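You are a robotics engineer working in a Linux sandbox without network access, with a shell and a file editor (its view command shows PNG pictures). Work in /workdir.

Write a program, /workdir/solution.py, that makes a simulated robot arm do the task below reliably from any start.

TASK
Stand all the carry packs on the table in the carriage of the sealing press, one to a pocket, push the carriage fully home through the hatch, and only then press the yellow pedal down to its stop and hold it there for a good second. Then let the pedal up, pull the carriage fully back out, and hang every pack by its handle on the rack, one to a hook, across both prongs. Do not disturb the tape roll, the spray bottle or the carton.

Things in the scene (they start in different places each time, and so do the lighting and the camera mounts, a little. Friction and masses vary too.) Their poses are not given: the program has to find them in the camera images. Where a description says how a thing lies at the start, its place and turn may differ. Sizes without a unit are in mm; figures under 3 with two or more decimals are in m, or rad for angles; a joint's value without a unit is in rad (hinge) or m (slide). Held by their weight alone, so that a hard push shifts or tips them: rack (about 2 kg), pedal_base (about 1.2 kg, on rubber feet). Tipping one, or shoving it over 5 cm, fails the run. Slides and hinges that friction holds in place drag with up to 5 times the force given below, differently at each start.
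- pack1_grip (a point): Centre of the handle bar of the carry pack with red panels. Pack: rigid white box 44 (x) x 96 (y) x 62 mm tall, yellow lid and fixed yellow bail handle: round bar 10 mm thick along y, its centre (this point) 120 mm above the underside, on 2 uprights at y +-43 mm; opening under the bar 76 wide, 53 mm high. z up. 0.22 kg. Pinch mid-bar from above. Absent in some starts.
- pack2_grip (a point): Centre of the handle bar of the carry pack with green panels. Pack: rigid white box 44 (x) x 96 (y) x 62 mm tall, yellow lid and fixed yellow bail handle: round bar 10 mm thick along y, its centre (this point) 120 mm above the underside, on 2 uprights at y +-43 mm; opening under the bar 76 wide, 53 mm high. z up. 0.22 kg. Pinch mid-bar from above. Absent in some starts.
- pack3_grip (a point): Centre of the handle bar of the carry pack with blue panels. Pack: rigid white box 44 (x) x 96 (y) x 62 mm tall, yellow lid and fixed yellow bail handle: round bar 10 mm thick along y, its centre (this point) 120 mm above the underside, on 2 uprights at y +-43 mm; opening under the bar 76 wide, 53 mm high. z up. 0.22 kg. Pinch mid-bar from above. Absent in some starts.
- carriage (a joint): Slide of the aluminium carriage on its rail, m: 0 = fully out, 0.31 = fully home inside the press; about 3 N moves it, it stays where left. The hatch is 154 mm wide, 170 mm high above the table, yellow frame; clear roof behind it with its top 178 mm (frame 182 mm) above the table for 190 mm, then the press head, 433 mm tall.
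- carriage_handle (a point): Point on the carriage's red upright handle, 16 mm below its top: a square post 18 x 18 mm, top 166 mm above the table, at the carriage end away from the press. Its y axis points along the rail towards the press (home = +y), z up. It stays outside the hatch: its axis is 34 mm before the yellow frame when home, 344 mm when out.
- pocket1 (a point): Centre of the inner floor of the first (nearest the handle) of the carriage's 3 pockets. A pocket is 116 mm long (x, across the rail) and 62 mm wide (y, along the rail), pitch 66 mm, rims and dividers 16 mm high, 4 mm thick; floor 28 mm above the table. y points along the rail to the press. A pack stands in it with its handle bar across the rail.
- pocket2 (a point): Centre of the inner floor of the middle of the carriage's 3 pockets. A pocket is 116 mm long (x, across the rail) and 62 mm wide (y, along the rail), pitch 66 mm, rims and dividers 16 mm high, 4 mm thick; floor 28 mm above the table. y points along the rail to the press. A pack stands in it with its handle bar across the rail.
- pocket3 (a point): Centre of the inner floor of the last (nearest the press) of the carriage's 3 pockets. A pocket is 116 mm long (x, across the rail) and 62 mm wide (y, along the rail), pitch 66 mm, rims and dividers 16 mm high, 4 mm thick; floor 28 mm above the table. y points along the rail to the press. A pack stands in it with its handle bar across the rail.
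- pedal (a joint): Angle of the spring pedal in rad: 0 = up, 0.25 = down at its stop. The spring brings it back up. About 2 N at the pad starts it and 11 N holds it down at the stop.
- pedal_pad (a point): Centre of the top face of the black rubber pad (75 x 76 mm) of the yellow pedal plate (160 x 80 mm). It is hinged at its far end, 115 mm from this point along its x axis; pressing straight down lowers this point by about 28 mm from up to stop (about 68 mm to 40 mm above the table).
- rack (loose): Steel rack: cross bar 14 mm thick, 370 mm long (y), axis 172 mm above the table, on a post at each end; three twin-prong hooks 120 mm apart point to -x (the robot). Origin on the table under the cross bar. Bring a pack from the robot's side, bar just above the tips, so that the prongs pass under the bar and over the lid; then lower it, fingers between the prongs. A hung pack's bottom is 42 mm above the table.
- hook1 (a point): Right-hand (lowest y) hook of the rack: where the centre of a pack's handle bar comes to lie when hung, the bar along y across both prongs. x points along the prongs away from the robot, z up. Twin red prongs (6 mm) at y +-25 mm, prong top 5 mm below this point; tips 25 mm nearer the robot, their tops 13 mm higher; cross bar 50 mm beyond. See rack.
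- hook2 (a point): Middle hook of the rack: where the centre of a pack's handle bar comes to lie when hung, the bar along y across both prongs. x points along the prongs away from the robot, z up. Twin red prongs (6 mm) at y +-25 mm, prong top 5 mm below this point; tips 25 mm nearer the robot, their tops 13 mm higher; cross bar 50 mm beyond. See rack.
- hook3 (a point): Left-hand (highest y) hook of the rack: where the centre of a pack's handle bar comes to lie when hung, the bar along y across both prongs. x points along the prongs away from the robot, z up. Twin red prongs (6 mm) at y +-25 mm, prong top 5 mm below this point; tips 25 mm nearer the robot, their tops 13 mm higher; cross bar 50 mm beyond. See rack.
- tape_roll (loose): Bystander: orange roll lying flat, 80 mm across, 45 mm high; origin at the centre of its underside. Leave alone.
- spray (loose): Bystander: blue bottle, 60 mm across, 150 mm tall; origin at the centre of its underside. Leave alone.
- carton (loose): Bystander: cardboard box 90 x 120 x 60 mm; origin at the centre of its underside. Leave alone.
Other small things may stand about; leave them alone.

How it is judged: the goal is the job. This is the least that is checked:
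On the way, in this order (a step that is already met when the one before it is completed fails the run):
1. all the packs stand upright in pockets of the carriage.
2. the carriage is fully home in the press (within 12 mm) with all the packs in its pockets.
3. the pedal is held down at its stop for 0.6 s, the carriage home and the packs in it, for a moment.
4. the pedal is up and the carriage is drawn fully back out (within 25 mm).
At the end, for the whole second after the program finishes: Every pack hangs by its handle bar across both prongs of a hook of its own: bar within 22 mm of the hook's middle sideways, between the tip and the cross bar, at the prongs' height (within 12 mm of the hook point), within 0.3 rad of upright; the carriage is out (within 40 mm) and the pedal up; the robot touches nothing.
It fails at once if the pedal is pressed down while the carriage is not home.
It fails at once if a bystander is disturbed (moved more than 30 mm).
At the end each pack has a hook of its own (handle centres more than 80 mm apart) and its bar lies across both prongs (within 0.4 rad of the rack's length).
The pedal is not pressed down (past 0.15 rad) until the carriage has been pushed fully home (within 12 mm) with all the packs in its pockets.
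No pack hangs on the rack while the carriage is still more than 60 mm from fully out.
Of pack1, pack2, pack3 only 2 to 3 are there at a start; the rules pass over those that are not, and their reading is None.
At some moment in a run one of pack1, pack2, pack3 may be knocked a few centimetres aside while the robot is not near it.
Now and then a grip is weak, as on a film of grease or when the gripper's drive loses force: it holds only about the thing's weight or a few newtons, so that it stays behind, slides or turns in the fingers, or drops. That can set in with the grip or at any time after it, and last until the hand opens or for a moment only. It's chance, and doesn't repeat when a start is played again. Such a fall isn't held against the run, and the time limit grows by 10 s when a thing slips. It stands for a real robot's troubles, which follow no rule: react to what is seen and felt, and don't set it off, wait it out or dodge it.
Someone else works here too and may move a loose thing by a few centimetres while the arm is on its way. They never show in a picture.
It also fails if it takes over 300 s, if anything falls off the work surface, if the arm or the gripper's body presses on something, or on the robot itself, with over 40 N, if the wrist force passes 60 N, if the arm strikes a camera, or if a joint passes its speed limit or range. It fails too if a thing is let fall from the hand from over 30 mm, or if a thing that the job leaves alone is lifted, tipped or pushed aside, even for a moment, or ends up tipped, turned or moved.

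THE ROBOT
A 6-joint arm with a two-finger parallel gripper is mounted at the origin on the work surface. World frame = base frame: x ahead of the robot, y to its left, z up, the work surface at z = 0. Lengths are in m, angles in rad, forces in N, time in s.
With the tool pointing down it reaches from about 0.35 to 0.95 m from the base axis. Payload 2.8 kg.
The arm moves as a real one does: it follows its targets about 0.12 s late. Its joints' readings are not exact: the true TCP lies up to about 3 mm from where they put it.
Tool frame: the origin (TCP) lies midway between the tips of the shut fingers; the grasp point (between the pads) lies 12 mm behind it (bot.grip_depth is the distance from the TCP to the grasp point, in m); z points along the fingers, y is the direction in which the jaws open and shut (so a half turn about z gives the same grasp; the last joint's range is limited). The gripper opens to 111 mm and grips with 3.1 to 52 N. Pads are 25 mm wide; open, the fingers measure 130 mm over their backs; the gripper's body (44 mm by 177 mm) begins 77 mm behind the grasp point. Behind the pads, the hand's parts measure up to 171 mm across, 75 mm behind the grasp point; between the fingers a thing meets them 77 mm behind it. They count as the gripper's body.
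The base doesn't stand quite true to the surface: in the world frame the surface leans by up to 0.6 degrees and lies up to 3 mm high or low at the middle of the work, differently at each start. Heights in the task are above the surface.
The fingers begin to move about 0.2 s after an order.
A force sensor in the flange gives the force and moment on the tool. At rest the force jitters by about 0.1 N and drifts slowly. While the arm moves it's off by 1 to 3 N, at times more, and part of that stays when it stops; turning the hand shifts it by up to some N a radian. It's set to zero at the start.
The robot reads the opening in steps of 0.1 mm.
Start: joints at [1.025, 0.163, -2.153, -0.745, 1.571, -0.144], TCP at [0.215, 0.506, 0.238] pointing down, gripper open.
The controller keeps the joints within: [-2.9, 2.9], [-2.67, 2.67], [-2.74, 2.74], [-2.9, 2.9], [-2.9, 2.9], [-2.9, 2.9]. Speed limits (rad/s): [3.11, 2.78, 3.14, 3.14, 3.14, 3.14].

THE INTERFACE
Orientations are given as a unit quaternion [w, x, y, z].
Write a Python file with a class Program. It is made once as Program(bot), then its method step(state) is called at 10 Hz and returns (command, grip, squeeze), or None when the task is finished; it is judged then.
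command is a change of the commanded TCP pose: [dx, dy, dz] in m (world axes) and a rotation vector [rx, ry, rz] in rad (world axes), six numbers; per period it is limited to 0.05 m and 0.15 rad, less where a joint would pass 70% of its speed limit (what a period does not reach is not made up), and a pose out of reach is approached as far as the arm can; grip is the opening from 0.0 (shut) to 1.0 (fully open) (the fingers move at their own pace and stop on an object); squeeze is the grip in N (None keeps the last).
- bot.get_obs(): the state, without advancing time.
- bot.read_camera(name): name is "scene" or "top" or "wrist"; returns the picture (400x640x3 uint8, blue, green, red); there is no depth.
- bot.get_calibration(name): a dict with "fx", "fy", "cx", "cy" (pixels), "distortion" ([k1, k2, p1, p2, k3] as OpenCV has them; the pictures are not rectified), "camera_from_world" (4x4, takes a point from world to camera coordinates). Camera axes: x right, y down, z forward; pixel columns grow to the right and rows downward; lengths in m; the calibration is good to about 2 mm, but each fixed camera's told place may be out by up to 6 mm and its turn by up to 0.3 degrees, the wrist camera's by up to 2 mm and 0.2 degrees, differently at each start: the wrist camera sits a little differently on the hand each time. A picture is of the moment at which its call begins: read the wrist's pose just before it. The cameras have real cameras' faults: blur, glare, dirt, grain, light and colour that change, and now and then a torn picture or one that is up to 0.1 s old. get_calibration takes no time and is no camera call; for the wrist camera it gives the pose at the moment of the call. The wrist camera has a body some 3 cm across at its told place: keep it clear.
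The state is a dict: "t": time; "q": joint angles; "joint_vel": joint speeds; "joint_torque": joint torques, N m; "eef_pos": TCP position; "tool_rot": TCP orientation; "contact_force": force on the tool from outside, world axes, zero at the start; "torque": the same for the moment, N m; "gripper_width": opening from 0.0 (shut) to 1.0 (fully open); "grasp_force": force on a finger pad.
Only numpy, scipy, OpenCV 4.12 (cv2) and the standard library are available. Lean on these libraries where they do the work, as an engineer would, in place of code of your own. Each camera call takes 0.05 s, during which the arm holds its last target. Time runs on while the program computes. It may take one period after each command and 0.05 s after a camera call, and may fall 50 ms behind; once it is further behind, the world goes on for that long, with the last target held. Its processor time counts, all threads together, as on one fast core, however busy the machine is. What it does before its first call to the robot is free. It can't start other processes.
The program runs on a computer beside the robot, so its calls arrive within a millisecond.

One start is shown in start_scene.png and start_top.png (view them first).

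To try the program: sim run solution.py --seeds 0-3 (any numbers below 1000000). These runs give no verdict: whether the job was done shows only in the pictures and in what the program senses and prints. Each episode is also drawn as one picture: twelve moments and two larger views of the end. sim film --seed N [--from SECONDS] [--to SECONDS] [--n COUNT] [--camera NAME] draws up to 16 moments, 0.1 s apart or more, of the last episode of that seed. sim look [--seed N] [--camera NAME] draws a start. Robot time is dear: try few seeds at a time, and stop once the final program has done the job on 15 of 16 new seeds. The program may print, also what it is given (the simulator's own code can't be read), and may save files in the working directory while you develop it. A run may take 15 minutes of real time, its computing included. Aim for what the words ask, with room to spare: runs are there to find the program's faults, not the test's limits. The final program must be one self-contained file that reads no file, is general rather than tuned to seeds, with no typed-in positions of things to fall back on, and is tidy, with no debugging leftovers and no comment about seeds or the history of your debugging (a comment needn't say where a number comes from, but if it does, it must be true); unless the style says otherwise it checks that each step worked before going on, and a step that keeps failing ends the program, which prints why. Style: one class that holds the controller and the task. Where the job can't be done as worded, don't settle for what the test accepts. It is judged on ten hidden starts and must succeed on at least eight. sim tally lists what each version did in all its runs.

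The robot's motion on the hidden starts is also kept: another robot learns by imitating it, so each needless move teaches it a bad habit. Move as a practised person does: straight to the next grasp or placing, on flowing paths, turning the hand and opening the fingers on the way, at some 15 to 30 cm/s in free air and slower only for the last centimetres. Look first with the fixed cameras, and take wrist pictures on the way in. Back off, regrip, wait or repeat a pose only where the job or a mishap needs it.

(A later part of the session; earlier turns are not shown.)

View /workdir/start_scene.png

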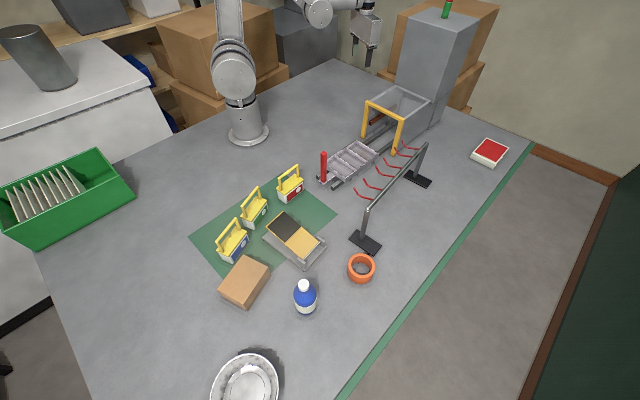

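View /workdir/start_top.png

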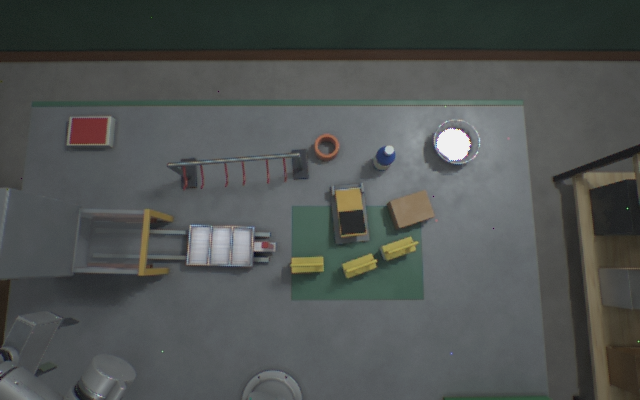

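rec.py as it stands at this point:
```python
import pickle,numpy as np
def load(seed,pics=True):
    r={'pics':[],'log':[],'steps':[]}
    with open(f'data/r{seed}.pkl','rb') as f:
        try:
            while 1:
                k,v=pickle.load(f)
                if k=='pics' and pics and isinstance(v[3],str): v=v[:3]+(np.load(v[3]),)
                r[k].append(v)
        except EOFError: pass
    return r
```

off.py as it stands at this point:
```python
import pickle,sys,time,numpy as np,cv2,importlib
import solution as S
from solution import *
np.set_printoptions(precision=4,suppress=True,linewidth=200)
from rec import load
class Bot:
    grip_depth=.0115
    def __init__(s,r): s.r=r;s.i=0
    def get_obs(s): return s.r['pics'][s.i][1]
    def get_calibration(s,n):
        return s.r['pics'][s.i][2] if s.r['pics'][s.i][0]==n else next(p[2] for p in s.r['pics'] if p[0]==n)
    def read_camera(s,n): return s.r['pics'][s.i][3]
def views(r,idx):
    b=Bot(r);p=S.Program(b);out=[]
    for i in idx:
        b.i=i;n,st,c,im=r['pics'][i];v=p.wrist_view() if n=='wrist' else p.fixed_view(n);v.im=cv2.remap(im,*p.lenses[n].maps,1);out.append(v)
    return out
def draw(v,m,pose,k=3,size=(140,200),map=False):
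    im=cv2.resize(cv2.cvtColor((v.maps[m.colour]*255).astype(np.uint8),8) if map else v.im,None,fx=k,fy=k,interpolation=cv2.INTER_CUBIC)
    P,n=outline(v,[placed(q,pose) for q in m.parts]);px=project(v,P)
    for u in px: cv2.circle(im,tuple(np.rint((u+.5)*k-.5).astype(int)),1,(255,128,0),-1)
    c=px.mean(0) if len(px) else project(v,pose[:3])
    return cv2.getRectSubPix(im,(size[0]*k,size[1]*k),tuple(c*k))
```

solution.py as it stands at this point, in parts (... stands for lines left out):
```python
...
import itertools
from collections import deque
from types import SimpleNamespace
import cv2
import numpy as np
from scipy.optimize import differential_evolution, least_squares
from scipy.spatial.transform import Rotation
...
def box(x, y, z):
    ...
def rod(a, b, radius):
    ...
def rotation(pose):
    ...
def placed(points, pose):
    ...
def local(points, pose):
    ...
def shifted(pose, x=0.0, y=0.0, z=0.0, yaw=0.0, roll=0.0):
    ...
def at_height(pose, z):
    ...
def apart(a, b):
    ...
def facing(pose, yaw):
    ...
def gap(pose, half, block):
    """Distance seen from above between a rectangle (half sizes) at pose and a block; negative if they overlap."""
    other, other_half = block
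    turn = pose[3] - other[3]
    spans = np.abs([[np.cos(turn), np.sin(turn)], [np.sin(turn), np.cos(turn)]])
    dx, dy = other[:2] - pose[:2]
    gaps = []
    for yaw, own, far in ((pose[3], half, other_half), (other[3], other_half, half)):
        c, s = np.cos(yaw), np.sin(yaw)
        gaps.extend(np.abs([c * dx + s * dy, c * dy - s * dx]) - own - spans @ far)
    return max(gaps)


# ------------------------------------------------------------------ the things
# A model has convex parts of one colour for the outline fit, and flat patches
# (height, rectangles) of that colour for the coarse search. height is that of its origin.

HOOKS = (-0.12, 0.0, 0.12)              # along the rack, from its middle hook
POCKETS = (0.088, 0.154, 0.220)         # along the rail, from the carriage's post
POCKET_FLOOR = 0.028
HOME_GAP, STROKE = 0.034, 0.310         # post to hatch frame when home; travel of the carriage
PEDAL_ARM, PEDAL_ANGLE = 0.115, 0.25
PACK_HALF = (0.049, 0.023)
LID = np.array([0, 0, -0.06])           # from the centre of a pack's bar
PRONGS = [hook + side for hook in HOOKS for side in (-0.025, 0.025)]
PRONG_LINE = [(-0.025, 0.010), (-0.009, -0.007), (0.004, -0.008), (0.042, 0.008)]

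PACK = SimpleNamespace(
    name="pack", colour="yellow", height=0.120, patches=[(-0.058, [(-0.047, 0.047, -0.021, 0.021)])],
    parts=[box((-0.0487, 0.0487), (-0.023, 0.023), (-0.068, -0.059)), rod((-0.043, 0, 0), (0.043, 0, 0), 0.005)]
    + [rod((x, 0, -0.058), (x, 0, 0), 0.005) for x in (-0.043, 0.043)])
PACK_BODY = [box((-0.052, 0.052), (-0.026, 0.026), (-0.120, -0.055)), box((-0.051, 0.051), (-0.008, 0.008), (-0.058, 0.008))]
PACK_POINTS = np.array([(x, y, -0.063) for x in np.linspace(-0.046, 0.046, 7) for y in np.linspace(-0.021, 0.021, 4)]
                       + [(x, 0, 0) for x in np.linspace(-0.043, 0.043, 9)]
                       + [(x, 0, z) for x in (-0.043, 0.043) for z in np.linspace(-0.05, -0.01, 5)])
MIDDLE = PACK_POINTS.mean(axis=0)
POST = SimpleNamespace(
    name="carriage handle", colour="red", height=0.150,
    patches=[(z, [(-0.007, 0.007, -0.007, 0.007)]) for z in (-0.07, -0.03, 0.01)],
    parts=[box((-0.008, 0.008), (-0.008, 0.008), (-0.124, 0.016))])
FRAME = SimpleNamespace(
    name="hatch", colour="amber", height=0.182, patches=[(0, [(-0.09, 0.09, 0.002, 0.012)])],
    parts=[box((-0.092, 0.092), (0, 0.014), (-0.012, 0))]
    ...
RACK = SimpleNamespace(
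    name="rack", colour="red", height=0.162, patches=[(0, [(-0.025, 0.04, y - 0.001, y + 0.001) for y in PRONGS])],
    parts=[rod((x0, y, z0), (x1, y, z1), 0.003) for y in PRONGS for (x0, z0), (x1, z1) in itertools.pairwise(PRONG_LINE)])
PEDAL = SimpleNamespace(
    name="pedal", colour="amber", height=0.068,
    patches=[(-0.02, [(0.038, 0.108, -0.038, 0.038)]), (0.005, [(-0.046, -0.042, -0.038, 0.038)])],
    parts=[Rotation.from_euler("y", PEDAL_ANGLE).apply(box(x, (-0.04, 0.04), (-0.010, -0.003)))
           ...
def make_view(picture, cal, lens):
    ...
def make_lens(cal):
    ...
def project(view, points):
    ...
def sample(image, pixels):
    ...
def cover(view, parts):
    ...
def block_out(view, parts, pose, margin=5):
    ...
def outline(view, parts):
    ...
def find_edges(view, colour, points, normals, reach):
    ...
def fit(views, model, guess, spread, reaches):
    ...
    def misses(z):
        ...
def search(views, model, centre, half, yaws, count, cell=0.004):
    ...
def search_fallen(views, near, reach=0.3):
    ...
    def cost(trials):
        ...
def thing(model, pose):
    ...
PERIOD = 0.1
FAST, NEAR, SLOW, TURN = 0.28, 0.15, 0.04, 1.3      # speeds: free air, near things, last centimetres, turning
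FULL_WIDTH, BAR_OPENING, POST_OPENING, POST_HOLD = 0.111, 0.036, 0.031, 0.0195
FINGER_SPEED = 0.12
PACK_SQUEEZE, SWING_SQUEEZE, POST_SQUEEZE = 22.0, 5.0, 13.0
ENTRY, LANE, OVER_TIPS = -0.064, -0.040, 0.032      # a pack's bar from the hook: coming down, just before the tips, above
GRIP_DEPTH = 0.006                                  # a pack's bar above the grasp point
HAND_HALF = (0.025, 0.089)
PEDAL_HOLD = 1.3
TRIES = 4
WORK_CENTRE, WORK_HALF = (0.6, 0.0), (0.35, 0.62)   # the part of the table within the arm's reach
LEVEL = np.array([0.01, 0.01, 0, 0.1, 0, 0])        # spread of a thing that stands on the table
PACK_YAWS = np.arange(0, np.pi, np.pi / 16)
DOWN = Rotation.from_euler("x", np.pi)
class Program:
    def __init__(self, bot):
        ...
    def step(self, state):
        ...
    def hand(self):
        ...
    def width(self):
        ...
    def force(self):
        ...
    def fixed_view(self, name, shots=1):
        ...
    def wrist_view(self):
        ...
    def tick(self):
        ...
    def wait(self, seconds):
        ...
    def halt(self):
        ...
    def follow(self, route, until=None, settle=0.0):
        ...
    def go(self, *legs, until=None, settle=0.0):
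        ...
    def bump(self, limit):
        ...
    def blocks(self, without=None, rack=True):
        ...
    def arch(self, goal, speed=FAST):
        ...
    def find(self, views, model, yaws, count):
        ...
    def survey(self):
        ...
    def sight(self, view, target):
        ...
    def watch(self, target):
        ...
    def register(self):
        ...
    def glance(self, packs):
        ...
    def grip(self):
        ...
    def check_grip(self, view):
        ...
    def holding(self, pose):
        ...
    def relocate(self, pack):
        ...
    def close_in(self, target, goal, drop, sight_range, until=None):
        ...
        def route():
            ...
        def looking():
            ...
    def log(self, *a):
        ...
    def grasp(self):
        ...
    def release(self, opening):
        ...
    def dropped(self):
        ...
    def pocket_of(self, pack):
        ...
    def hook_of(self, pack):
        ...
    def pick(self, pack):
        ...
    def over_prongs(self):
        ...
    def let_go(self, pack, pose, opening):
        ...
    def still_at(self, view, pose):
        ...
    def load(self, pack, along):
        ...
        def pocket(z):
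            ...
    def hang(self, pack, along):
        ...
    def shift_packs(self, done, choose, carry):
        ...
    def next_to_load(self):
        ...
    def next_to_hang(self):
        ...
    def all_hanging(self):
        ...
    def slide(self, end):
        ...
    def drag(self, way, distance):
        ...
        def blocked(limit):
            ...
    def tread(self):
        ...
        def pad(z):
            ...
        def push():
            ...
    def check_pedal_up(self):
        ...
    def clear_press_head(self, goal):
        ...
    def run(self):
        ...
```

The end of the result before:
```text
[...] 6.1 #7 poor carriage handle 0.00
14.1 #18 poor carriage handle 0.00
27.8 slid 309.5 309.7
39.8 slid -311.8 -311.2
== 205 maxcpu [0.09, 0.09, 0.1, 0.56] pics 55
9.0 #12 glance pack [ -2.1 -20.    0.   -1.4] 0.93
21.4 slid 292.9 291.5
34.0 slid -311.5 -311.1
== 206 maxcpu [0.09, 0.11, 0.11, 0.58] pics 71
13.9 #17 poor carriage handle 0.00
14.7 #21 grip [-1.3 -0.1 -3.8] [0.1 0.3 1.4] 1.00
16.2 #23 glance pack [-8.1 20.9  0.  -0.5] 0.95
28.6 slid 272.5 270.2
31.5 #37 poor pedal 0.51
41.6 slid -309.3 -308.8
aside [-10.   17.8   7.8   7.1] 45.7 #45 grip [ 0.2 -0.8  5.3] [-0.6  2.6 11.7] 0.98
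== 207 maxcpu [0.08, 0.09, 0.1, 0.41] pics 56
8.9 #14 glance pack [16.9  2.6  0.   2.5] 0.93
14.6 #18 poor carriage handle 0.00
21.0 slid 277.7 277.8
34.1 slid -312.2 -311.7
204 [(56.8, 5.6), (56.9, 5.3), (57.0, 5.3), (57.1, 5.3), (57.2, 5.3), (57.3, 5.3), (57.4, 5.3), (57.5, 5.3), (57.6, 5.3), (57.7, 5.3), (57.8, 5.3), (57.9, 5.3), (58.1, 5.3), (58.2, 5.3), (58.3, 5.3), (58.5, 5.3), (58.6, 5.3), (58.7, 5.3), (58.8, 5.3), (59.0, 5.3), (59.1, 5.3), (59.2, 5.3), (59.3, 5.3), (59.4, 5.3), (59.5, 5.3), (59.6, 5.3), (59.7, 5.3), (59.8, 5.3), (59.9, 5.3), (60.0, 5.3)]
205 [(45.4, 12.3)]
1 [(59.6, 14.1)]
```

```bash
cd /workdir; cat > plot.py <<'E'
import sys,numpy as np,cv2
from rec import load
r=load(sys.argv[1],False);T=np.array([s[0]['t'] for s in r['steps']]);P=np.array([s[0]['eef_pos'] for s in r['steps']]);W=np.array([s[0]['gripper_width'] for s in r['steps']])
v=np.linalg.norm(np.diff(P,axis=0),axis=1)/np.diff(T)
rows=[]
for t0 in (0,22,44):
    im=np.full((330,1540,3),255,np.uint8)
    for t in range(23): cv2.line(im,(t*70,0),(t*70,330),(220,220,220));cv2.putText(im,str(t0+t),(t*70+2,12),0,.4,(0,0,0))
    for y in (0,.1,.2,.3): cv2.line(im,(0,int(320-y*950)),(1540,int(320-y*950)),(220,220,220))
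    for x,y,c in((T[1:],v,(0,0,255)),(T,P[:,2],(255,0,0)),(T,W*.111,(0,150,0))):
        cv2.polylines(im,[np.int32(np.c_[(x-t0)*70,320-y*950])],False,c,1,cv2.LINE_AA)
    rows.append(im)
cv2.imwrite('b.png',np.vstack(rows))
E
python3 plot.py 204; python3 - <<'E'
from rec import load
import cv2,numpy as np
ims=[]
for s in range(200,208):
    p=load(s)['pics'];ims.append(np.hstack([p[-2][3][:350,120:520],cv2.resize(p[-1][3][80:255,270:470],None,fx=2,fy=2,interpolation=2)]))
cv2.imwrite('a.png',np.vstack([np.hstack(ims[i:i+2]) for i in range(0,8,2)]))
E
```

View /workdir/a.png

View /workdir/b.png

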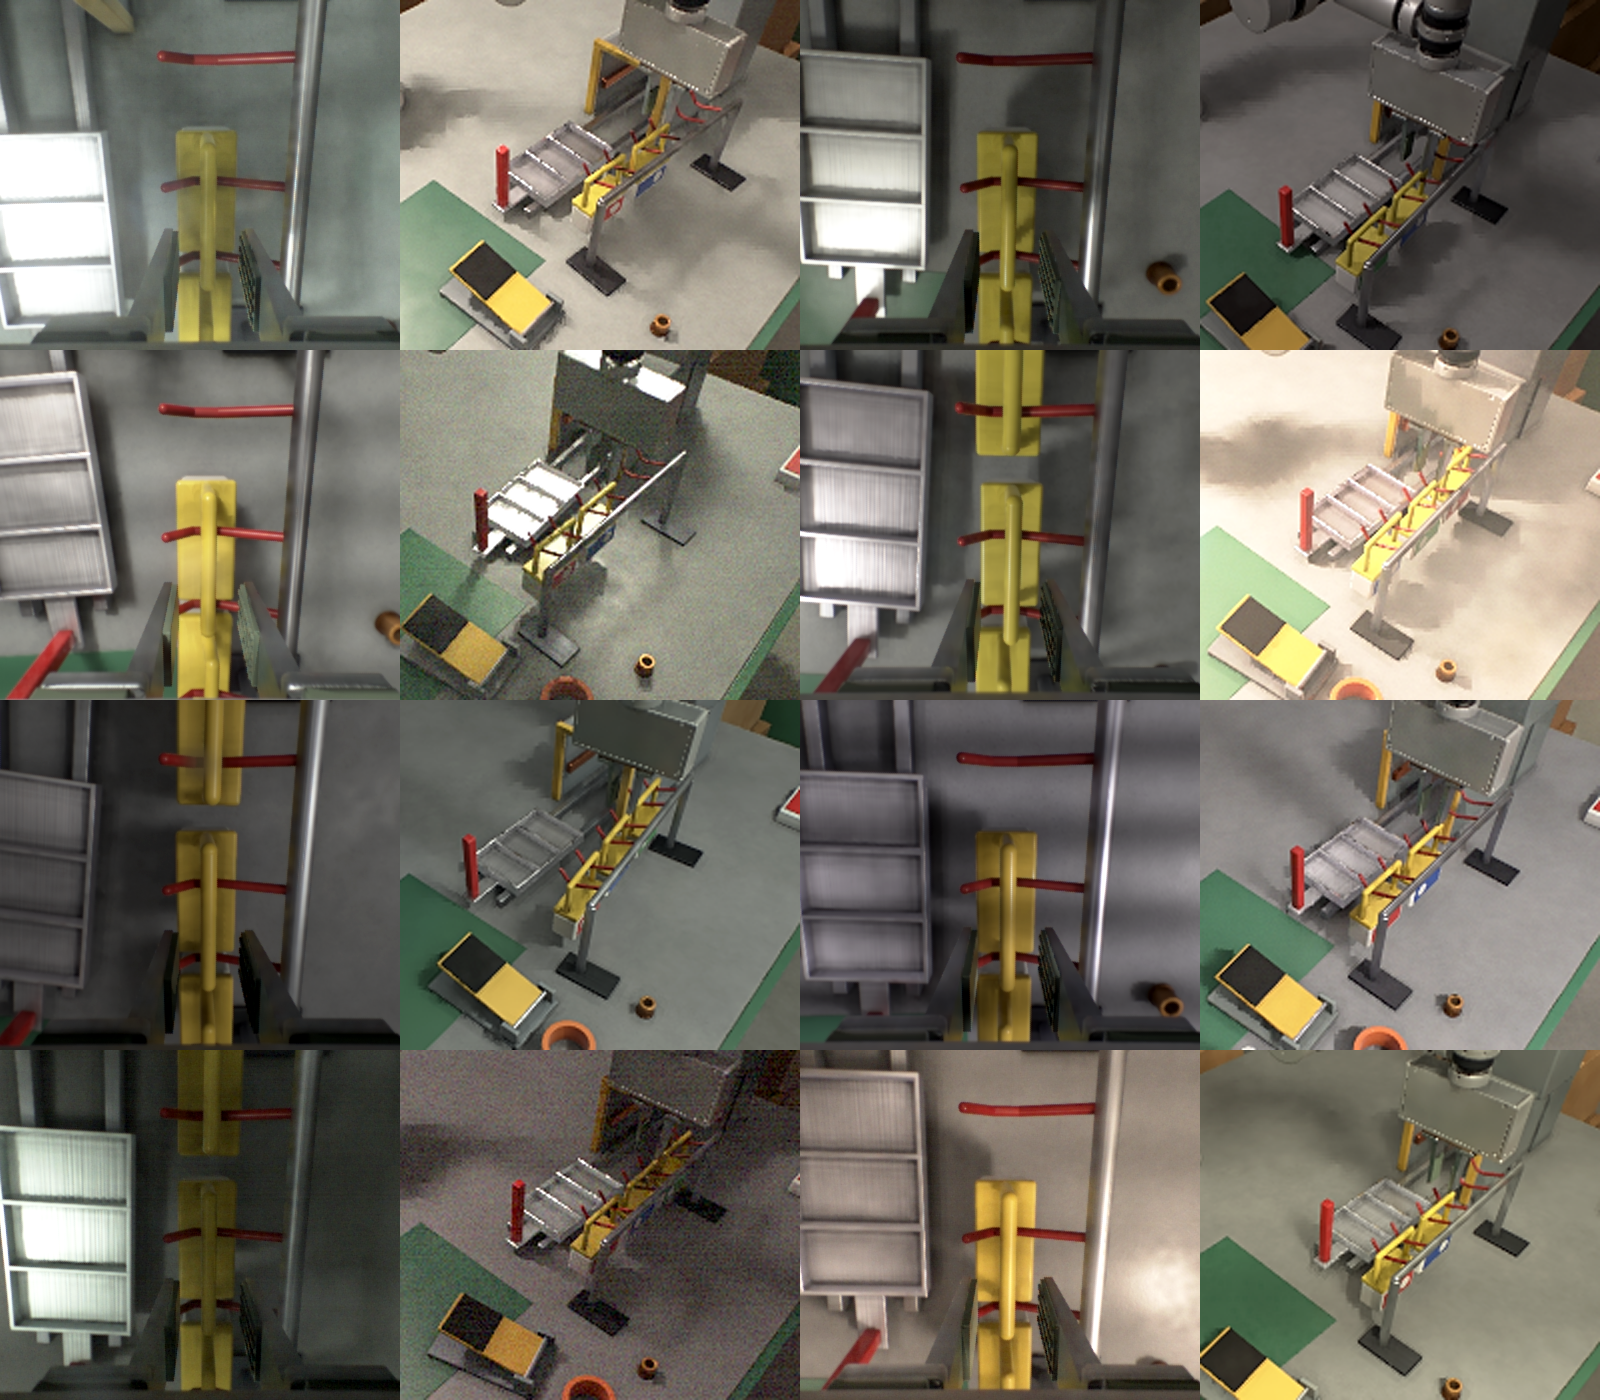

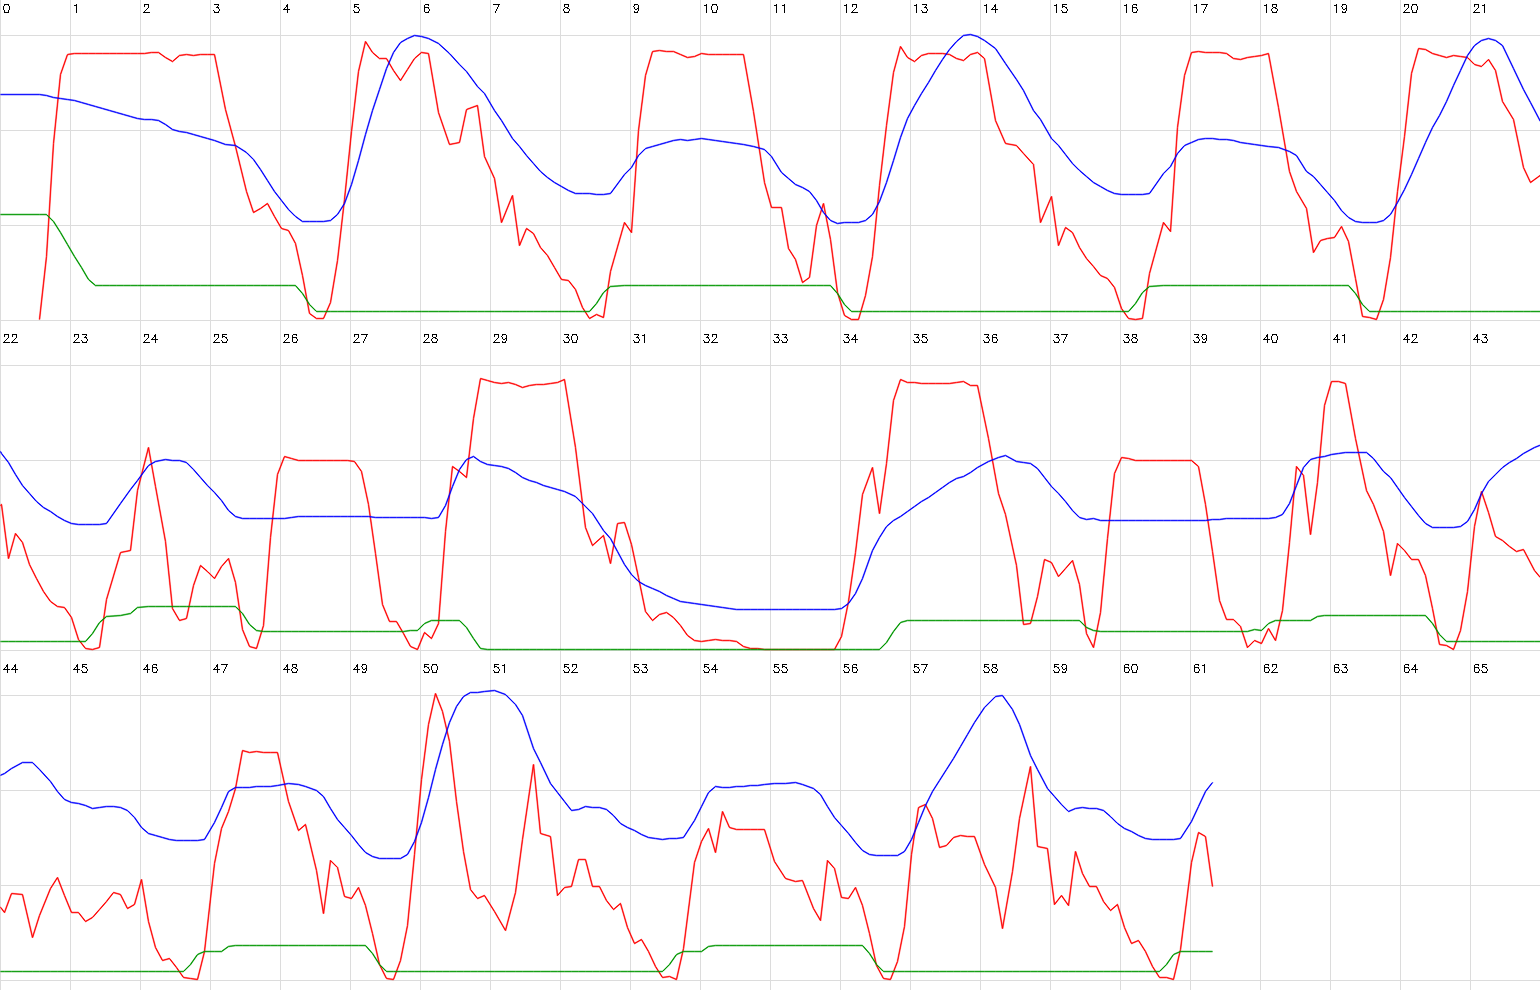

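```bash
cd /workdir; cat > t8.py <<'E'
from off import *
for seed in list(range(200,208))+[103,114,131,125]:
    r=load(seed);t=[l for l in r['log'] if l[2]=='slide'][0][0]
    L=[l for l in r['log'] if l[2]=='left' and l[0]<t];post=[l for l in r['log'] if l[2]=='watch' and l[3]=='carriage handle' and l[0]<L[-1][0] and l[5]>.6][-1][4]
    out=[]
    for v in views(r,[L[-1][1],L[-1][1]+2]):
      for k in range(len(L)):
        g=shifted(post,y=POCKETS[k],z=-.002)
        p,q=fit([v],PACK,g,np.array([.005,.005,.003,.03,.02,.02]),(12,6,4));out.append(f'{q:.2f} {np.abs(p[4:]).max():.2f} z{1e3*(p-g)[2]:.0f} d{1e3*apart(p,g):.0f} |')
    print(seed,*out)
E
OMP_NUM_THREADS=1 python3 t8.py; cat solution.py | sed -n '/^# ---.*controller/,$p'
```

```text
200 1.00 0.01 z-5 d1 | 0.98 0.01 z-3 d2 | 1.00 0.06 z-1 d3 | 0.97 0.01 z-2 d2 |
201 0.98 0.03 z-4 d2 | 0.50 0.06 z5 d5 | 1.00 0.02 z-4 d2 | 0.98 0.02 z-3 d9 |
202 1.00 0.01 z-6 d1 | 0.95 0.01 z-4 d2 | 1.00 0.02 z-4 d1 | 0.95 0.02 z-1 d1 |
203 1.00 0.01 z-4 d1 | 0.98 0.02 z-5 d3 | 0.98 0.02 z-5 d4 | 1.00 0.02 z-3 d2 | 0.97 0.01 z-4 d2 | 0.98 0.01 z-3 d2 |
204 1.00 0.01 z-2 d2 | 1.00 0.01 z-1 d2 | 0.96 0.01 z1 d2 | 1.00 0.02 z-0 d0 | 0.98 0.01 z0 d1 | 0.97 0.01 z3 d1 |
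205 1.00 0.01 z-3 d1 | 0.98 0.00 z-1 d1 | 1.00 0.02 z-1 d1 | 0.96 0.00 z-1 d1 |
206 0.98 0.10 z-3 d6 | 0.99 0.01 z-8 d3 | 0.98 0.02 z-6 d3 | 0.91 0.03 z-5 d2 | 1.00 0.01 z-8 d3 | 0.99 0.01 z-6 d3 |
207 1.00 0.01 z0 d1 | 0.99 0.01 z1 d2 | 1.00 0.02 z1 d1 | 0.95 0.01 z2 d2 |
103 0.99 0.01 z-6 d1 | 0.99 0.00 z-6 d2 | 0.99 0.01 z-6 d3 | 1.00 0.02 z-4 d3 | 0.99 0.00 z-5 d2 | 0.97 0.01 z-5 d2 |
114 1.00 0.00 z-8 d1 | 1.00 0.02 z-8 d4 | 1.00 0.01 z-7 d3 | 1.00 0.02 z-6 d2 | 0.98 0.00 z-5 d2 | 0.99 0.01 z-6 d2 |
131 1.00 0.01 z-4 d1 | 0.99 0.02 z-6 d3 | 0.99 0.02 z-4 d3 | 1.00 0.01 z-3 d2 | 0.95 0.01 z-6 d3 | 1.00 0.01 z-3 d2 |
125 0.99 0.06 z-1 d5 | 0.98 0.00 z-3 d3 | 1.00 0.04 z-3 d4 | 0.94 0.01 z-2 d3 |
# ------------------------------------------------------------------ controller and task

PERIOD = 0.1
FAST, NEAR, SLOW, TURN = 0.28, 0.15, 0.04, 1.3      # speeds: free air, near things, last centimetres, turning
FULL_WIDTH, BAR_OPENING, POST_OPENING, POST_HOLD = 0.111, 0.036, 0.031, 0.0195
FINGER_SPEED = 0.12
PACK_SQUEEZE, SWING_SQUEEZE, POST_SQUEEZE = 22.0, 5.0, 13.0
ENTRY, LANE, OVER_TIPS = -0.064, -0.040, 0.032      # a pack's bar from the hook: coming down, just before the tips, above
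GRIP_DEPTH = 0.006                                  # a pack's bar above the grasp point
HAND_HALF = (0.025, 0.089)
PEDAL_HOLD = 1.3
TRIES = 4
WORK_CENTRE, WORK_HALF = (0.6, 0.0), (0.35, 0.62)   # the part of the table within the arm's reach
LEVEL = np.array([0.01, 0.01, 0, 0.1, 0, 0])        # spread of a thing that stands on the table
PACK_YAWS = np.arange(0, np.pi, np.pi / 16)
DOWN = Rotation.from_euler("x", np.pi)


class Program:
    def __init__(self, bot):
        self.bot = bot
        self.lenses = {name: make_lens(bot.get_calibration(name)) for name in ("top", "scene", "wrist")}
        self.state = bot.get_obs()
        self.sent = self.hand()                     # the pose last commanded
        self.lead = self.sent.copy()                # runs along the route; the command is its moving average
        self.trail = deque([self.sent] * 3, maxlen=3)
        self.opening, self.squeeze = FULL_WIDTH, PACK_SQUEEZE
        self.post = self.frame = self.rack = self.pedal = self.surveyed_post = self.held = None
        self.packs, self.grips = [], []
        self.job = self.run()

    def step(self, state):
        self.state = state
        try:
            return next(self.job, None)
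        except RuntimeError as reason:
            print(f"Stopped at {state['t']:.1f} s: {reason}")
            return None

    # -------------------------------------------------------------- senses

    def hand(self):
        tool = Rotation.from_quat(self.state["tool_rot"], scalar_first=True)
        return np.r_[self.state["eef_pos"] - tool.apply((0, 0, self.bot.grip_depth)), (tool * DOWN).as_euler("ZYX")]

    def width(self):
        return self.state["gripper_width"] * FULL_WIDTH

    def force(self):
        return np.array(self.state["contact_force"])

    def fixed_view(self, name, shots=1):
        picture = np.median([self.bot.read_camera(name) for _ in range(shots)], axis=0).astype(np.uint8)
        return make_view(picture, self.bot.get_calibration(name), self.lenses[name])

    def wrist_view(self):
        """A wrist picture with the gripper blocked out."""
        self.state = self.bot.get_obs()
        cal = self.bot.get_calibration("wrist")
        view = make_view(self.bot.read_camera("wrist"), cal, self.lenses["wrist"])
        view.close, view.hand, half = True, self.hand(), self.width() / 2
        parts = [box((-0.05, 0.024), (-0.09, 0.09), (0.084, 0.10))]
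        for side in (-1, 1):
            parts.append(box((-0.014, 0.014), (side * (half - 0.001), side * (half + 0.011)), (-0.013, 0.08)))
            parts.append(box((-0.016, 0.016), (side * half, side * (half + 0.034)), (0.068, 0.09)))
        block_out(view, parts, view.hand)
        return view

    # -------------------------------------------------------------- motion

    def tick(self):
        """Send one command."""
        self.trail.append(self.lead.copy())
        before, self.sent = self.sent, np.mean(self.trail, axis=0)
        tip = (0, 0, -self.bot.grip_depth)
        turn = (rotation(self.sent) * rotation(before).inv()).as_rotvec()
        yield np.r_[placed(tip, self.sent) - placed(tip, before), turn], self.opening / FULL_WIDTH, self.squeeze

    def wait(self, seconds):
        for _ in range(round(seconds / PERIOD)):
            yield from self.tick()

    def halt(self):
        """Stay where the hand is now, rather than catch up with the command. Always True."""
        self.lead = np.r_[self.hand()[:3], self.sent[3:]]
        self.trail.extend([self.lead.copy()] * self.trail.maxlen)
        return True

    def follow(self, route, until=None, settle=0.0):
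        """Run through the (pose, speed) legs that route() gives, which may shift on the way.

        until() is asked every period, also for settle seconds after the last leg. If it says yes,
        the route is broken off and the result is False."""
        leg, rest = 0, round(settle / PERIOD)
        while leg < len(route()) or rest > 0:
            if until and until():
                return False
            legs, time = route(), PERIOD
            if leg == len(legs):
                rest -= 1
            while leg < len(legs) and time > 0:
                pose, speed = legs[leg]
                way = pose - self.lead
                needed = max(np.linalg.norm(way[:3]) / speed, np.linalg.norm(way[3:]) / TURN, 1e-6)
                self.lead = self.lead + way * min(1, time / needed)
                leg += needed <= time
                time -= needed
            yield from self.tick()
        return True

    def go(self, *legs, until=None, settle=0.0):
        return (yield from self.follow(lambda: legs, until, settle))

    def bump(self, limit):
        """A test that halts the hand when the force differs by over limit from the present one."""
        start = self.force()
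        return lambda: np.linalg.norm(self.force() - start) > limit and self.halt()

    def blocks(self, without=None, rack=True):
        """What stands in the way, as ((pose, half sizes), top)."""
        blocks = [((self.post.pose, (0.009, 0.009)), 0.166),
                  ((shifted(self.post.pose, y=POCKETS[1]), (0.062, 0.101)), 0.044),
                  ((shifted(self.frame.pose, y=0.102), (0.092, 0.102)), 0.182),
                  ((shifted(self.pedal.pose, x=0.03), (0.1, 0.05)), 0.075)]
        if rack:
            blocks += [((shifted(self.rack.pose, x=0.015), (0.043, 0.148)), 0.177),
                       ((shifted(self.rack.pose, x=0.05), (0.008, 0.193)), 0.18)]
        for pack in self.packs:
            if pack is not without:
                body = placed(PACK_BODY[0], pack.pose)
                corners = local(np.vstack([body, pack.pose[:3]]), shifted(pack.pose))[:, :2]
                centre, half = (corners.max(axis=0) + corners.min(axis=0)) / 2, np.ptp(corners, axis=0) / 2 - 0.003
                blocks.append(((shifted(pack.pose, *centre), half), max(pack.pose[2] + 0.005, body[:, 2].max())))
        return blocks

    def arch(self, goal, speed=FAST):
        """Legs of the shortest way to goal that passes over everything in between."""
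        half, below = (PACK_HALF, PACK.height) if self.held else ((0.013, 0.03), 0.012)
        start, blocks = self.lead, self.blocks(without=self.held)
        length = max(apart(start, goal), 0.1 * abs(goal[3] - start[3]), 0.001)
        profile = [(0, start[2]), (1, goal[2]), (0, -1), (1, -1)]
        for share in np.linspace(0, 1, int(length / 0.012) + 2):
            pose = start + share * (goal - start)
            margin = 0.006 + min(0.014, 0.5 * length * min(share, 1 - share))
            profile += [(share, top + below + 0.022) for block, top in blocks if gap(pose, half, block) < margin]
        profile = np.array(profile)
        hull = profile[cv2.convexHull(profile.astype(np.float32), returnPoints=False)[:, 0]]
        tops = sorted((share, z) for share, z in hull if z > 0 and (share > 0 or z > start[2]) and (share < 1 or z > goal[2]))
        return [(at_height(start + share * (goal - start), z), speed) for share, z in tops] + [(goal, speed)]

    # -------------------------------------------------------------- finding things

    def find(self, views, model, yaws, count):
        """Candidates seen by both fixed cameras, best first, as (quality, pose in the top view, pose in the scene view)."""
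        top, scene = views
        found = []
        for guess in search(views if model is POST else [top], model, np.r_[WORK_CENTRE, model.height], WORK_HALF, yaws, count):
            spread = LEVEL * (1, 1, 1, model is not POST, 1, 1)
            in_top, top_quality = fit([top], model, guess, spread, (4, 3, 3))
            in_scene, scene_quality = fit([scene], model, in_top, spread, (6, 3))
            if top_quality + scene_quality > (1.4 if model is PACK else 1.15) and apart(in_top, in_scene) < 0.03:
                found.append((top_quality + scene_quality, in_top, in_scene))
        return sorted(found, key=lambda candidate: -candidate[0])

    def survey(self):
        """Find everything with the fixed cameras."""
        for _ in range(TRIES):
            views = [self.fixed_view(name, shots=2) for name in ("top", "scene")]
            found = {}
            for model, yaws in ((FRAME, np.arange(-0.4, 0.41, 0.08)), (POST, [0]), (RACK, np.arange(-0.4, 0.41, 0.04)),
                                (PEDAL, np.arange(-1.05, 1.1, 0.15)), (PACK, PACK_YAWS)):
                found[model.name] = self.find(views, model, yaws, 5 if model is PACK else 2)
                if found[model.name] and model in (FRAME, PEDAL):
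                    for view, pose in zip(views, found[model.name][0][1:]):
                        block_out(view, model.parts, pose)
            missing = [name for name, candidates in found.items() if len(candidates) < (2 if name == PACK.name else 1)]
            if not missing:
                break
            yield from self.wait(0.2)
        else:
            raise RuntimeError(f"the fixed cameras do not show the {', '.join(missing)}")
        _, in_top, in_scene = found[FRAME.name][0]
        error = (in_top - in_scene) / 2 * (1, 1, 0, 0, 0, 0)
        self.lenses["top"].error, self.lenses["scene"].error = error[:3], -error[:3]
        self.frame, self.post, self.rack, self.pedal = (
            thing(model, found[model.name][0][1] - error) for model in (FRAME, POST, RACK, PEDAL))
        rail = self.frame.pose - self.post.pose
        self.frame.pose[3] = self.post.pose[3] = np.arctan2(-rail[0], rail[1])
        self.surveyed_post = self.post.pose
        for _, pose, _ in found[PACK.name]:
            if len(self.packs) < 3 and all(gap(pose - error, PACK_HALF, (pack.pose, PACK_HALF)) > -0.01 for pack in self.packs):
                self.packs.append(thing(PACK, pose - error))

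    def sight(self, view, target):
        """Correct the target's pose from a wrist view. A picture may be torn or old, so two have to agree."""
        model, tilted = target.model, np.any(target.pose[4:])
        spread = np.array([0.015, 0.015, 0.003 * (tilted or model is RACK), 0.1 * (model is not POST), 0.05 * tilted, 0.05 * tilted])
        pose, quality = fit([view], model, target.pose, spread, (16, 8, 4))
        if quality < 0.7 and not tilted:
            turn = {PACK.name: 0.45, PEDAL.name: 0.45, RACK.name: 0.12, POST.name: 0}[model.name]
            for guess in search([view], model, target.pose, (0.06, 0.06), np.unique(target.pose[3] + turn * np.linspace(-1, 1, 7)), 2):
                if quality < 0.7 and all(apart(guess, pack.pose) > 0.03 for pack in self.packs if pack is not target):
                    pose, quality = max((pose, quality), fit([view], model, guess, spread, (10, 4)), key=lambda result: result[1])
        self.log('watch', model.name, pose, quality)
        if quality > 0.55:
            target.sightings.append(pose)
            alike = [seen for seen in target.sightings[-5:] if apart(seen, pose) < 0.004 and abs(seen[3] - pose[3]) < 0.05]
            target.sure = len(alike) > 1
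            if target.sure:
                target.pose = np.median(alike[-3:], axis=0)

    def watch(self, target):
        """Take a wrist picture and correct the target's pose, and the held pack's place in the hand, from it."""
        view = self.wrist_view()
        if self.held:
            block_out(view, PACK_BODY, self.check_grip(view))
        for pack in self.packs:
            if pack is not self.held and pack is not target and target.model in (PACK, RACK):
                block_out(view, PACK_BODY if target is self.rack else PACK.parts, pack.pose)
        self.sight(view, target)
        if target is self.post and target.sure and len(target.sightings) > 2 and self.surveyed_post is not None:
            self.register()

    def register(self):
        """Take the fixed cameras' error from where the wrist camera finds the post."""
        correction, self.surveyed_post = self.post.pose - self.surveyed_post, None
        if np.linalg.norm(correction) < 0.015:
            for name in ("top", "scene"):
                self.lenses[name].error -= correction[:3]
            for known in [self.frame, self.rack, self.pedal] + self.packs:
                known.pose = known.pose + correction

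    def glance(self, packs):
        """See from above whether any of the packs on the table has been moved since it was last seen."""
        view = self.fixed_view("top")
        for pack in packs:
            pose, quality = fit([view], PACK, pack.pose, LEVEL, (4, 3))
            if quality < 0.7:
                for guess in search([view], PACK, pack.pose, (0.1, 0.1), PACK_YAWS, 3):
                    if quality < 0.7 and all(apart(guess, other.pose) > 0.03 for other in self.packs if other is not pack):
                        pose, quality = fit([view], PACK, guess, LEVEL, (4, 3))
            self.log('glance', 'pack', pose - pack.pose, quality)
            if quality >= 0.7:
                pack.pose = pose

    def grip(self):
        """The pose of the held pack's lid in the hand's frame."""
        return np.median(self.grips[-3:], axis=0)

    def check_grip(self, view):
        """Measure how the held pack sits in the hand, and return its pose."""
        tilt = self.grip()[3:]
        guess = np.r_[view.hand[:3], (rotation(view.hand) * rotation(np.r_[0, 0, 0, tilt])).as_euler("ZYX")]
< truncated lines 266-393 >
...04, 0.1)):
            return False
        floor = max([top for block, top in blocks if top < pack.pose[2] and gap(pack.pose, (0.013, 0.027), block) < 0] + [0.008])
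        grip = bar(max(pack.pose[2] - GRIP_DEPTH, floor + self.bot.grip_depth + 0.002))
        if not (yield from self.go((grip, SLOW if leaning else 0.1), until=self.bump(10))):
            return False
        yield from self.grasp()
        self.log('picked', self.width(), self.hand() - pack.pose)
        if not 0.007 < self.width() < 0.014:
            return False
        self.held, self.grips = pack, [np.r_[LID + (0, 0, GRIP_DEPTH), 0, 0, 0]]
        if leaning:
            # In a light pinch the pack turns about its round bar: raise the bar over the box's bottom edge.
            foot = placed((0, 0, -PACK.height), pack.pose)
            half_way = np.r_[0.7 * grip[:2] + 0.3 * foot[:2], 0.3 * grip[2] + 0.7 * (foot[2] + 0.11), grip[3], 0, 0]
            yield from self.go((half_way, 0.1), (np.r_[foot[:2], foot[2] + 0.135, half_way[3:]], 0.1), until=self.dropped, settle=0.5)
            self.squeeze, self.grips = PACK_SQUEEZE, self.grips[:1]
            for _ in range(2):
                self.check_grip(self.wrist_view())
        else:
            yield from self.go((shifted(self.lead, z=0.02), NEAR))
        x, y, _ = local(self.lead[:3], self.rack.pose)
        if x > ENTRY + 0.008 and abs(y) < 0.2 and not self.over_prongs():
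            yield from self.go((np.r_[shifted(self.rack.pose, ENTRY, y)[:2], self.lead[2:]], 0.07), until=self.bump(12))
        return not self.dropped()

    def over_prongs(self):
        """Whether the hand is past the tips of the prongs, at about their height."""
        x, y, z = local(self.lead[:3], self.rack.pose)
        return -0.025 < x < 0.05 and abs(y) < 0.17 and -0.02 < z < 0.05

    def let_go(self, pack, pose, opening):
        """Release the pack, which should now be at pose, and see where it is while the hand rises."""
        yield from self.release(opening)
        yield from self.go((at_height(self.lead, self.lead[2] + 0.04), FAST))
        pack.pose = pose
        for _ in range(2):
            seen = self.still_at(self.wrist_view(), pose)
            if seen is not None:
                pack.pose = seen
                return True
        return False

    def still_at(self, view, pose):
        """The pose of a pack that the view shows upright at about pose, else None."""
        seen, quality = fit([view], PACK, pose, np.array([0.005, 0.005, 0.003, 0.03, 0.02, 0.02]), (12, 6, 4) if view.close else (5, 3))
        self.log('left', local(seen[:3], pose), seen[3:] - pose[3:], quality)
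        if quality > 0.6 and np.abs(seen[4:]).max() < 0.13 and abs(seen[2] - pose[2]) < 0.012 and apart(seen, pose) < 0.02:
            return np.r_[seen[:2], pose[2], seen[3], 0, 0]
        return None

    def load(self, pack, along):
        """Stand the pack in the pocket that lies along from the post. True if that worked."""
        if not (yield from self.pick(pack)):
            return False

        def pocket(z):
            # A pack that sits a little high or low in the hand shows that the table lies that much high or low.
            table = np.clip(self.grip()[2] - LID[2] - GRIP_DEPTH, -0.005, 0.008)
            return at_height(shifted(self.post.pose, y=along), table + POCKET_FLOOR + PACK.height + z)

        hand = lambda z: self.holding(pocket(z))
        for _ in range(2):
            if not (yield from self.close_in(self.post, lambda: hand(0.04), 0.06, along - 0.04, self.dropped)):
                return False
            bump = self.bump(6)
            yield from self.go((hand(0.022), 0.12), (hand(0.0005), SLOW), until=lambda: bump() or self.dropped(), settle=0.2)
            self.log('seated', self.hand() - hand(0), self.force())
            if self.dropped() or self.hand()[2] < hand(0.007)[2]:
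                break
            yield from self.go((hand(0.06), NEAR))
        return (yield from self.let_go(pack, pocket(0), BAR_OPENING))

    def hang(self, pack, along):
        """Hang the pack on the hook that lies along from the rack's middle. True if that worked."""
        if not (yield from self.pick(pack)):
            return False
        side = -1 if along > 0 else 1
        hook = lambda x, y, z, tilt=0.0: shifted(self.rack.pose, x, along + y, z, side * np.pi / 2, -side * tilt)
        hand = lambda *offset: self.holding(hook(*offset))
        blocks = [block for block, top in self.blocks(without=pack, rack=False) if top > 0.06]
        room = lambda x, y: min(gap(hook(x, y, 0), PACK_HALF, block) for block in blocks)

        # With no room to come down in front of the hook, the pack comes down aside of it and slides along just
        # before the tips, its lid under them. Where even that is tight, its box is tilted further under them.
        aside = max(np.arange(-13, 14) / 100, key=lambda y: min(room(ENTRY, y), 0.011) - 0.01 * abs(y))
        tilt = 0.2 * (room(LANE, 0) < 0.01)
        over = OVER_TIPS + 0.004 * bool(aside)
        lane = lambda: [(hand(LANE - 0.02 * tilt, y, over, tilt), 0.09) for y in (aside, 0) if aside]
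        self.log('aside', aside, room(ENTRY, aside), room(ENTRY, 0), room(LANE, 0))

        for tries_left in (1, 0):
            if self.over_prongs():
                yield from self.go((at_height(self.lead, hand(0, 0, over)[2]), 0.07), until=lambda: self.watch(self.rack), settle=0.2)
                legs = []
            elif (yield from self.close_in(self.rack, lambda: hand(ENTRY, aside, over), 0.05, 0.07, self.dropped)):
                legs = lane()
            else:
                return False
            legs += [(hand(0, 0, OVER_TIPS), 0.1), (hand(0, 0, 0.012), 0.1), (hand(0, 0, -0.001), SLOW)]
            bump = self.bump(6)
            yield from self.go(*legs, until=lambda: bump() or self.dropped(), settle=0.2)
            self.log('hung', self.hand() - hand(0, 0, 0), self.force())
            if self.dropped() or np.linalg.norm((self.hand() - hand(0, 0, 0))[:3]) < 0.01:
                break
            if not self.over_prongs():
                yield from self.go(*lane()[:1], (hand(ENTRY, aside, over), 0.09))
                if not tries_left:
                    raise RuntimeError("the way onto the hook is blocked")
        return (yield from self.let_go(pack, hook(0, 0, 0), BAR_OPENING - 0.006))

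    def shift_packs(self, done, choose, carry):
        """Carry packs until done(pack) names a place for each. choose() gives the next pack and its place."""
        mishaps = 0
        while any(done(pack) is None for pack in self.packs):
            pack, along = choose()
            if not (yield from carry(pack, along)):
                self.log('mishap', self.hand(), self.width())
                if self.held:
                    pack.pose = self.hand()
                yield from self.relocate(pack)
            mishaps += done(pack) is None
            if mishaps > 2 * TRIES:
                raise RuntimeError(f"trying to {carry.__name__} a pack keeps failing")

    def next_to_load(self):
        """A fallen pack or else the one nearest the carriage, and the free pocket nearest the press."""
        taken = [self.pocket_of(pack) for pack in self.packs]
        if self.surveyed_post is None:
            self.glance([pack for pack, pocket in zip(self.packs, taken) if pocket is None and not np.any(pack.pose[4:])])
        pack = min((pack for pack, pocket in zip(self.packs, taken) if pocket is None), key=lambda pack: (not np.any(pack.pose[4:]), apart(pack.pose, self.post.pose)))
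        return pack, POCKETS[max(set(range(len(self.packs))) - set(taken))]

    def next_to_hang(self):
        """The outer hooks come first, each with the pack at its end of the carriage: that leaves most room."""
        taken = [self.hook_of(pack) for pack in self.packs]
        hook = next(i for i in (2, 0, 1) if i < len(self.packs) and i not in taken)
        waiting = [pack for pack, place in zip(self.packs, taken) if place is None]
        return min(waiting, key=lambda pack: (self.pocket_of(pack) is not None, -HOOKS[hook] * pack.pose[1])), HOOKS[hook]

    def all_hanging(self):
        """Look over the rack from above the last hook. True if every pack still hangs where it was left."""
        yield from self.go((shifted(self.lead, z=0.025), NEAR), settle=0.2)
        doubtful = self.packs
        for _ in range(8):
            views = self.wrist_view(), self.fixed_view("scene")
            doubtful = [pack for pack in doubtful if not any(self.still_at(view, pack.pose) is not None for view in views)]
            if not doubtful:
                return True
            yield from self.wait(0.2)
        yield from self.relocate(doubtful[0])
        return False

    # -------------------------------------------------------------- press

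    def slide(self, end):
        """Take the carriage by its post and move it to the stop at which the post is end before the hatch."""
        for _ in range(TRIES):
            to_hatch = apart(self.frame.pose, self.post.pose)
            self.opening, self.squeeze = (POST_OPENING if to_hatch < 0.05 else 0.046), POST_SQUEEZE
            post = lambda z: shifted(self.post.pose, z=z)
            if (yield from self.close_in(self.post, lambda: post(0.058), 0.015, 0.1)) and \
                    (yield from self.go((post(0.04), 0.1), (post(0.026), 0.06), (post(0), 0.12), until=self.bump(8))):
                self.opening = POST_HOLD
                yield from self.wait(0.2 + (self.width() - POST_HOLD) / FINGER_SPEED)
                arrived = yield from self.drag(1 if end == HOME_GAP else -1, apart(self.frame.pose, self.post.pose) - end)
                yield from self.release(POST_OPENING)
            else:
                arrived = False
            yield from self.go((at_height(self.lead, 0.21), 0.2))
            if arrived:
                self.frame.pose = at_height(shifted(self.post.pose, y=end), self.frame.pose[2])
                return
        raise RuntimeError("the carriage does not go " + ("home" if end == HOME_GAP else "out"))

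    def drag(self, way, distance):
        """Move the post along the rail. True if it meets a stop at about that distance.

        The fingers hold the post with a little play, so that the stiff arm does not fight the rail."""
        start, idle = self.lead.copy(), self.force()
        drags, margin = [], 0.012 if way > 0 else 0.008

        def blocked(limit):
            push = rotation(start).inv().apply(self.force() - idle)
            drags.append(-way * push[1])
            self.log('slide', local(self.hand()[:3], start), push, self.width(), self.state['grasp_force'])
            return (drags[-1] > limit or (len(drags) > 2 and self.width() > POST_HOLD + 0.004)) and self.halt()

        free = yield from self.go((shifted(start, y=way * max(way * distance - margin, 0)), 0.2), until=lambda: blocked(26))
        if free:
            limit = np.median(drags) + 6 if len(drags) > 4 else 21
            free = yield from self.go((shifted(start, y=distance + way * 0.022), 0.028), until=lambda: blocked(limit), settle=0.2)
        moved = local(self.hand()[:3], start)[1] - way * (self.width() - 0.018) / 2
        self.log('slid', moved, distance)
        for carried in [self.post] + self.packs:
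            carried.pose = carried.pose + np.r_[(shifted(start, y=moved) - start)[:2], 0, 0, 0, 0]
        return not free and drags[-1] > np.median(drags) + 4 and abs(moved - distance) < 0.02

    def tread(self):
        """Press the pedal to its stop with the shut fingers, hold it there, and let it up."""
        self.opening = 0
        tall = [block for block, top in self.blocks() if top > 0.11]
        yaw = max((0, 0.4, 0.8), key=lambda yaw: min(
            [gap(np.r_[self.pedal.pose[:3], yaw, 0, 0], HAND_HALF, block) for block in tall] + [0.02]) - 0.001 * yaw)

        def pad(z):
            """The finger tips z above the raised pad, which draws away from its hinge as it goes down."""
            x, y = shifted(self.pedal.pose, x=0.23 * min(z, 0))[:2]
            return np.array([x, y, PEDAL.height + self.bot.grip_depth + z, yaw, 0, 0])

        def push():
            self.log('pedal', self.hand() - pad(0), self.force())
            return self.force()[2] - idle

        for _ in range(TRIES):
            if not (yield from self.close_in(self.pedal, lambda: pad(0.03), 0.06, 0.08)):
                yield from self.go((at_height(self.lead, 0.22), NEAR))
                continue
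            idle = self.force()[2]
            free = yield from self.go((pad(0.006), 0.12), (pad(-0.019), SLOW), (pad(-0.044), 0.012),
                                      until=lambda: push() > 15 and self.halt())
            stopped = not free and self.hand()[2] < pad(-0.016)[2]
            if stopped:
                for _ in range(round(PEDAL_HOLD / PERIOD)):
                    yield from self.tick()
                    self.lead[2] += np.clip(0.00002 * (push() - 19), -0.0002, 0.0002)
            yield from self.go((pad(0), 0.1), (pad(0.06), FAST))
            if stopped:
                return (yield from self.check_pedal_up())
        raise RuntimeError("the pedal cannot be found or does not go down to its stop")

    def check_pedal_up(self):
        for _ in range(2 * TRIES):
            for look, reaches in ((self.wrist_view, (12, 4)), (lambda: self.fixed_view("scene"), (5, 3))):
                quality = fit([look()], PEDAL, self.pedal.pose, LEVEL, reaches)[1]
                self.log('up', quality)
                if quality > 0.6:
                    return
                yield from self.tick()
        raise RuntimeError("the pedal does not come back up")

    def clear_press_head(self, goal):
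        """If the straight way from the start to goal grazes the tall press head, set off along the press first."""
        head = (shifted(self.frame.pose, y=0.34), (0.1, 0.15))
        if any(gap(np.r_[self.lead[:3] + share * (goal - self.lead)[:3], head[0][3:]], (0.1, 0.1), head) < 0.005
               for share in np.linspace(0, 1, 30)):
            beside = shifted(self.frame.pose, local(self.lead[:3], self.frame.pose)[0], 0.08)
            yield from self.go((np.r_[beside[:2], self.lead[2:]], FAST))

    def run(self):
        yield from self.survey()
        self.log('survey', self.frame.pose, self.post.pose, self.rack.pose, self.pedal.pose, *[p.pose for p in self.packs])
        self.opening = BAR_OPENING
        yield from self.clear_press_head(self.next_to_load()[0].pose)
        yield from self.shift_packs(self.pocket_of, self.next_to_load, self.load)
        yield from self.slide(HOME_GAP)
        yield from self.tread()
        yield from self.slide(HOME_GAP + STROKE)
        for _ in range(TRIES):
            yield from self.shift_packs(self.hook_of, self.next_to_hang, self.hang)
            if (yield from self.all_hanging()):
                return
        raise RuntimeError("the packs do not stay on the rack")
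```

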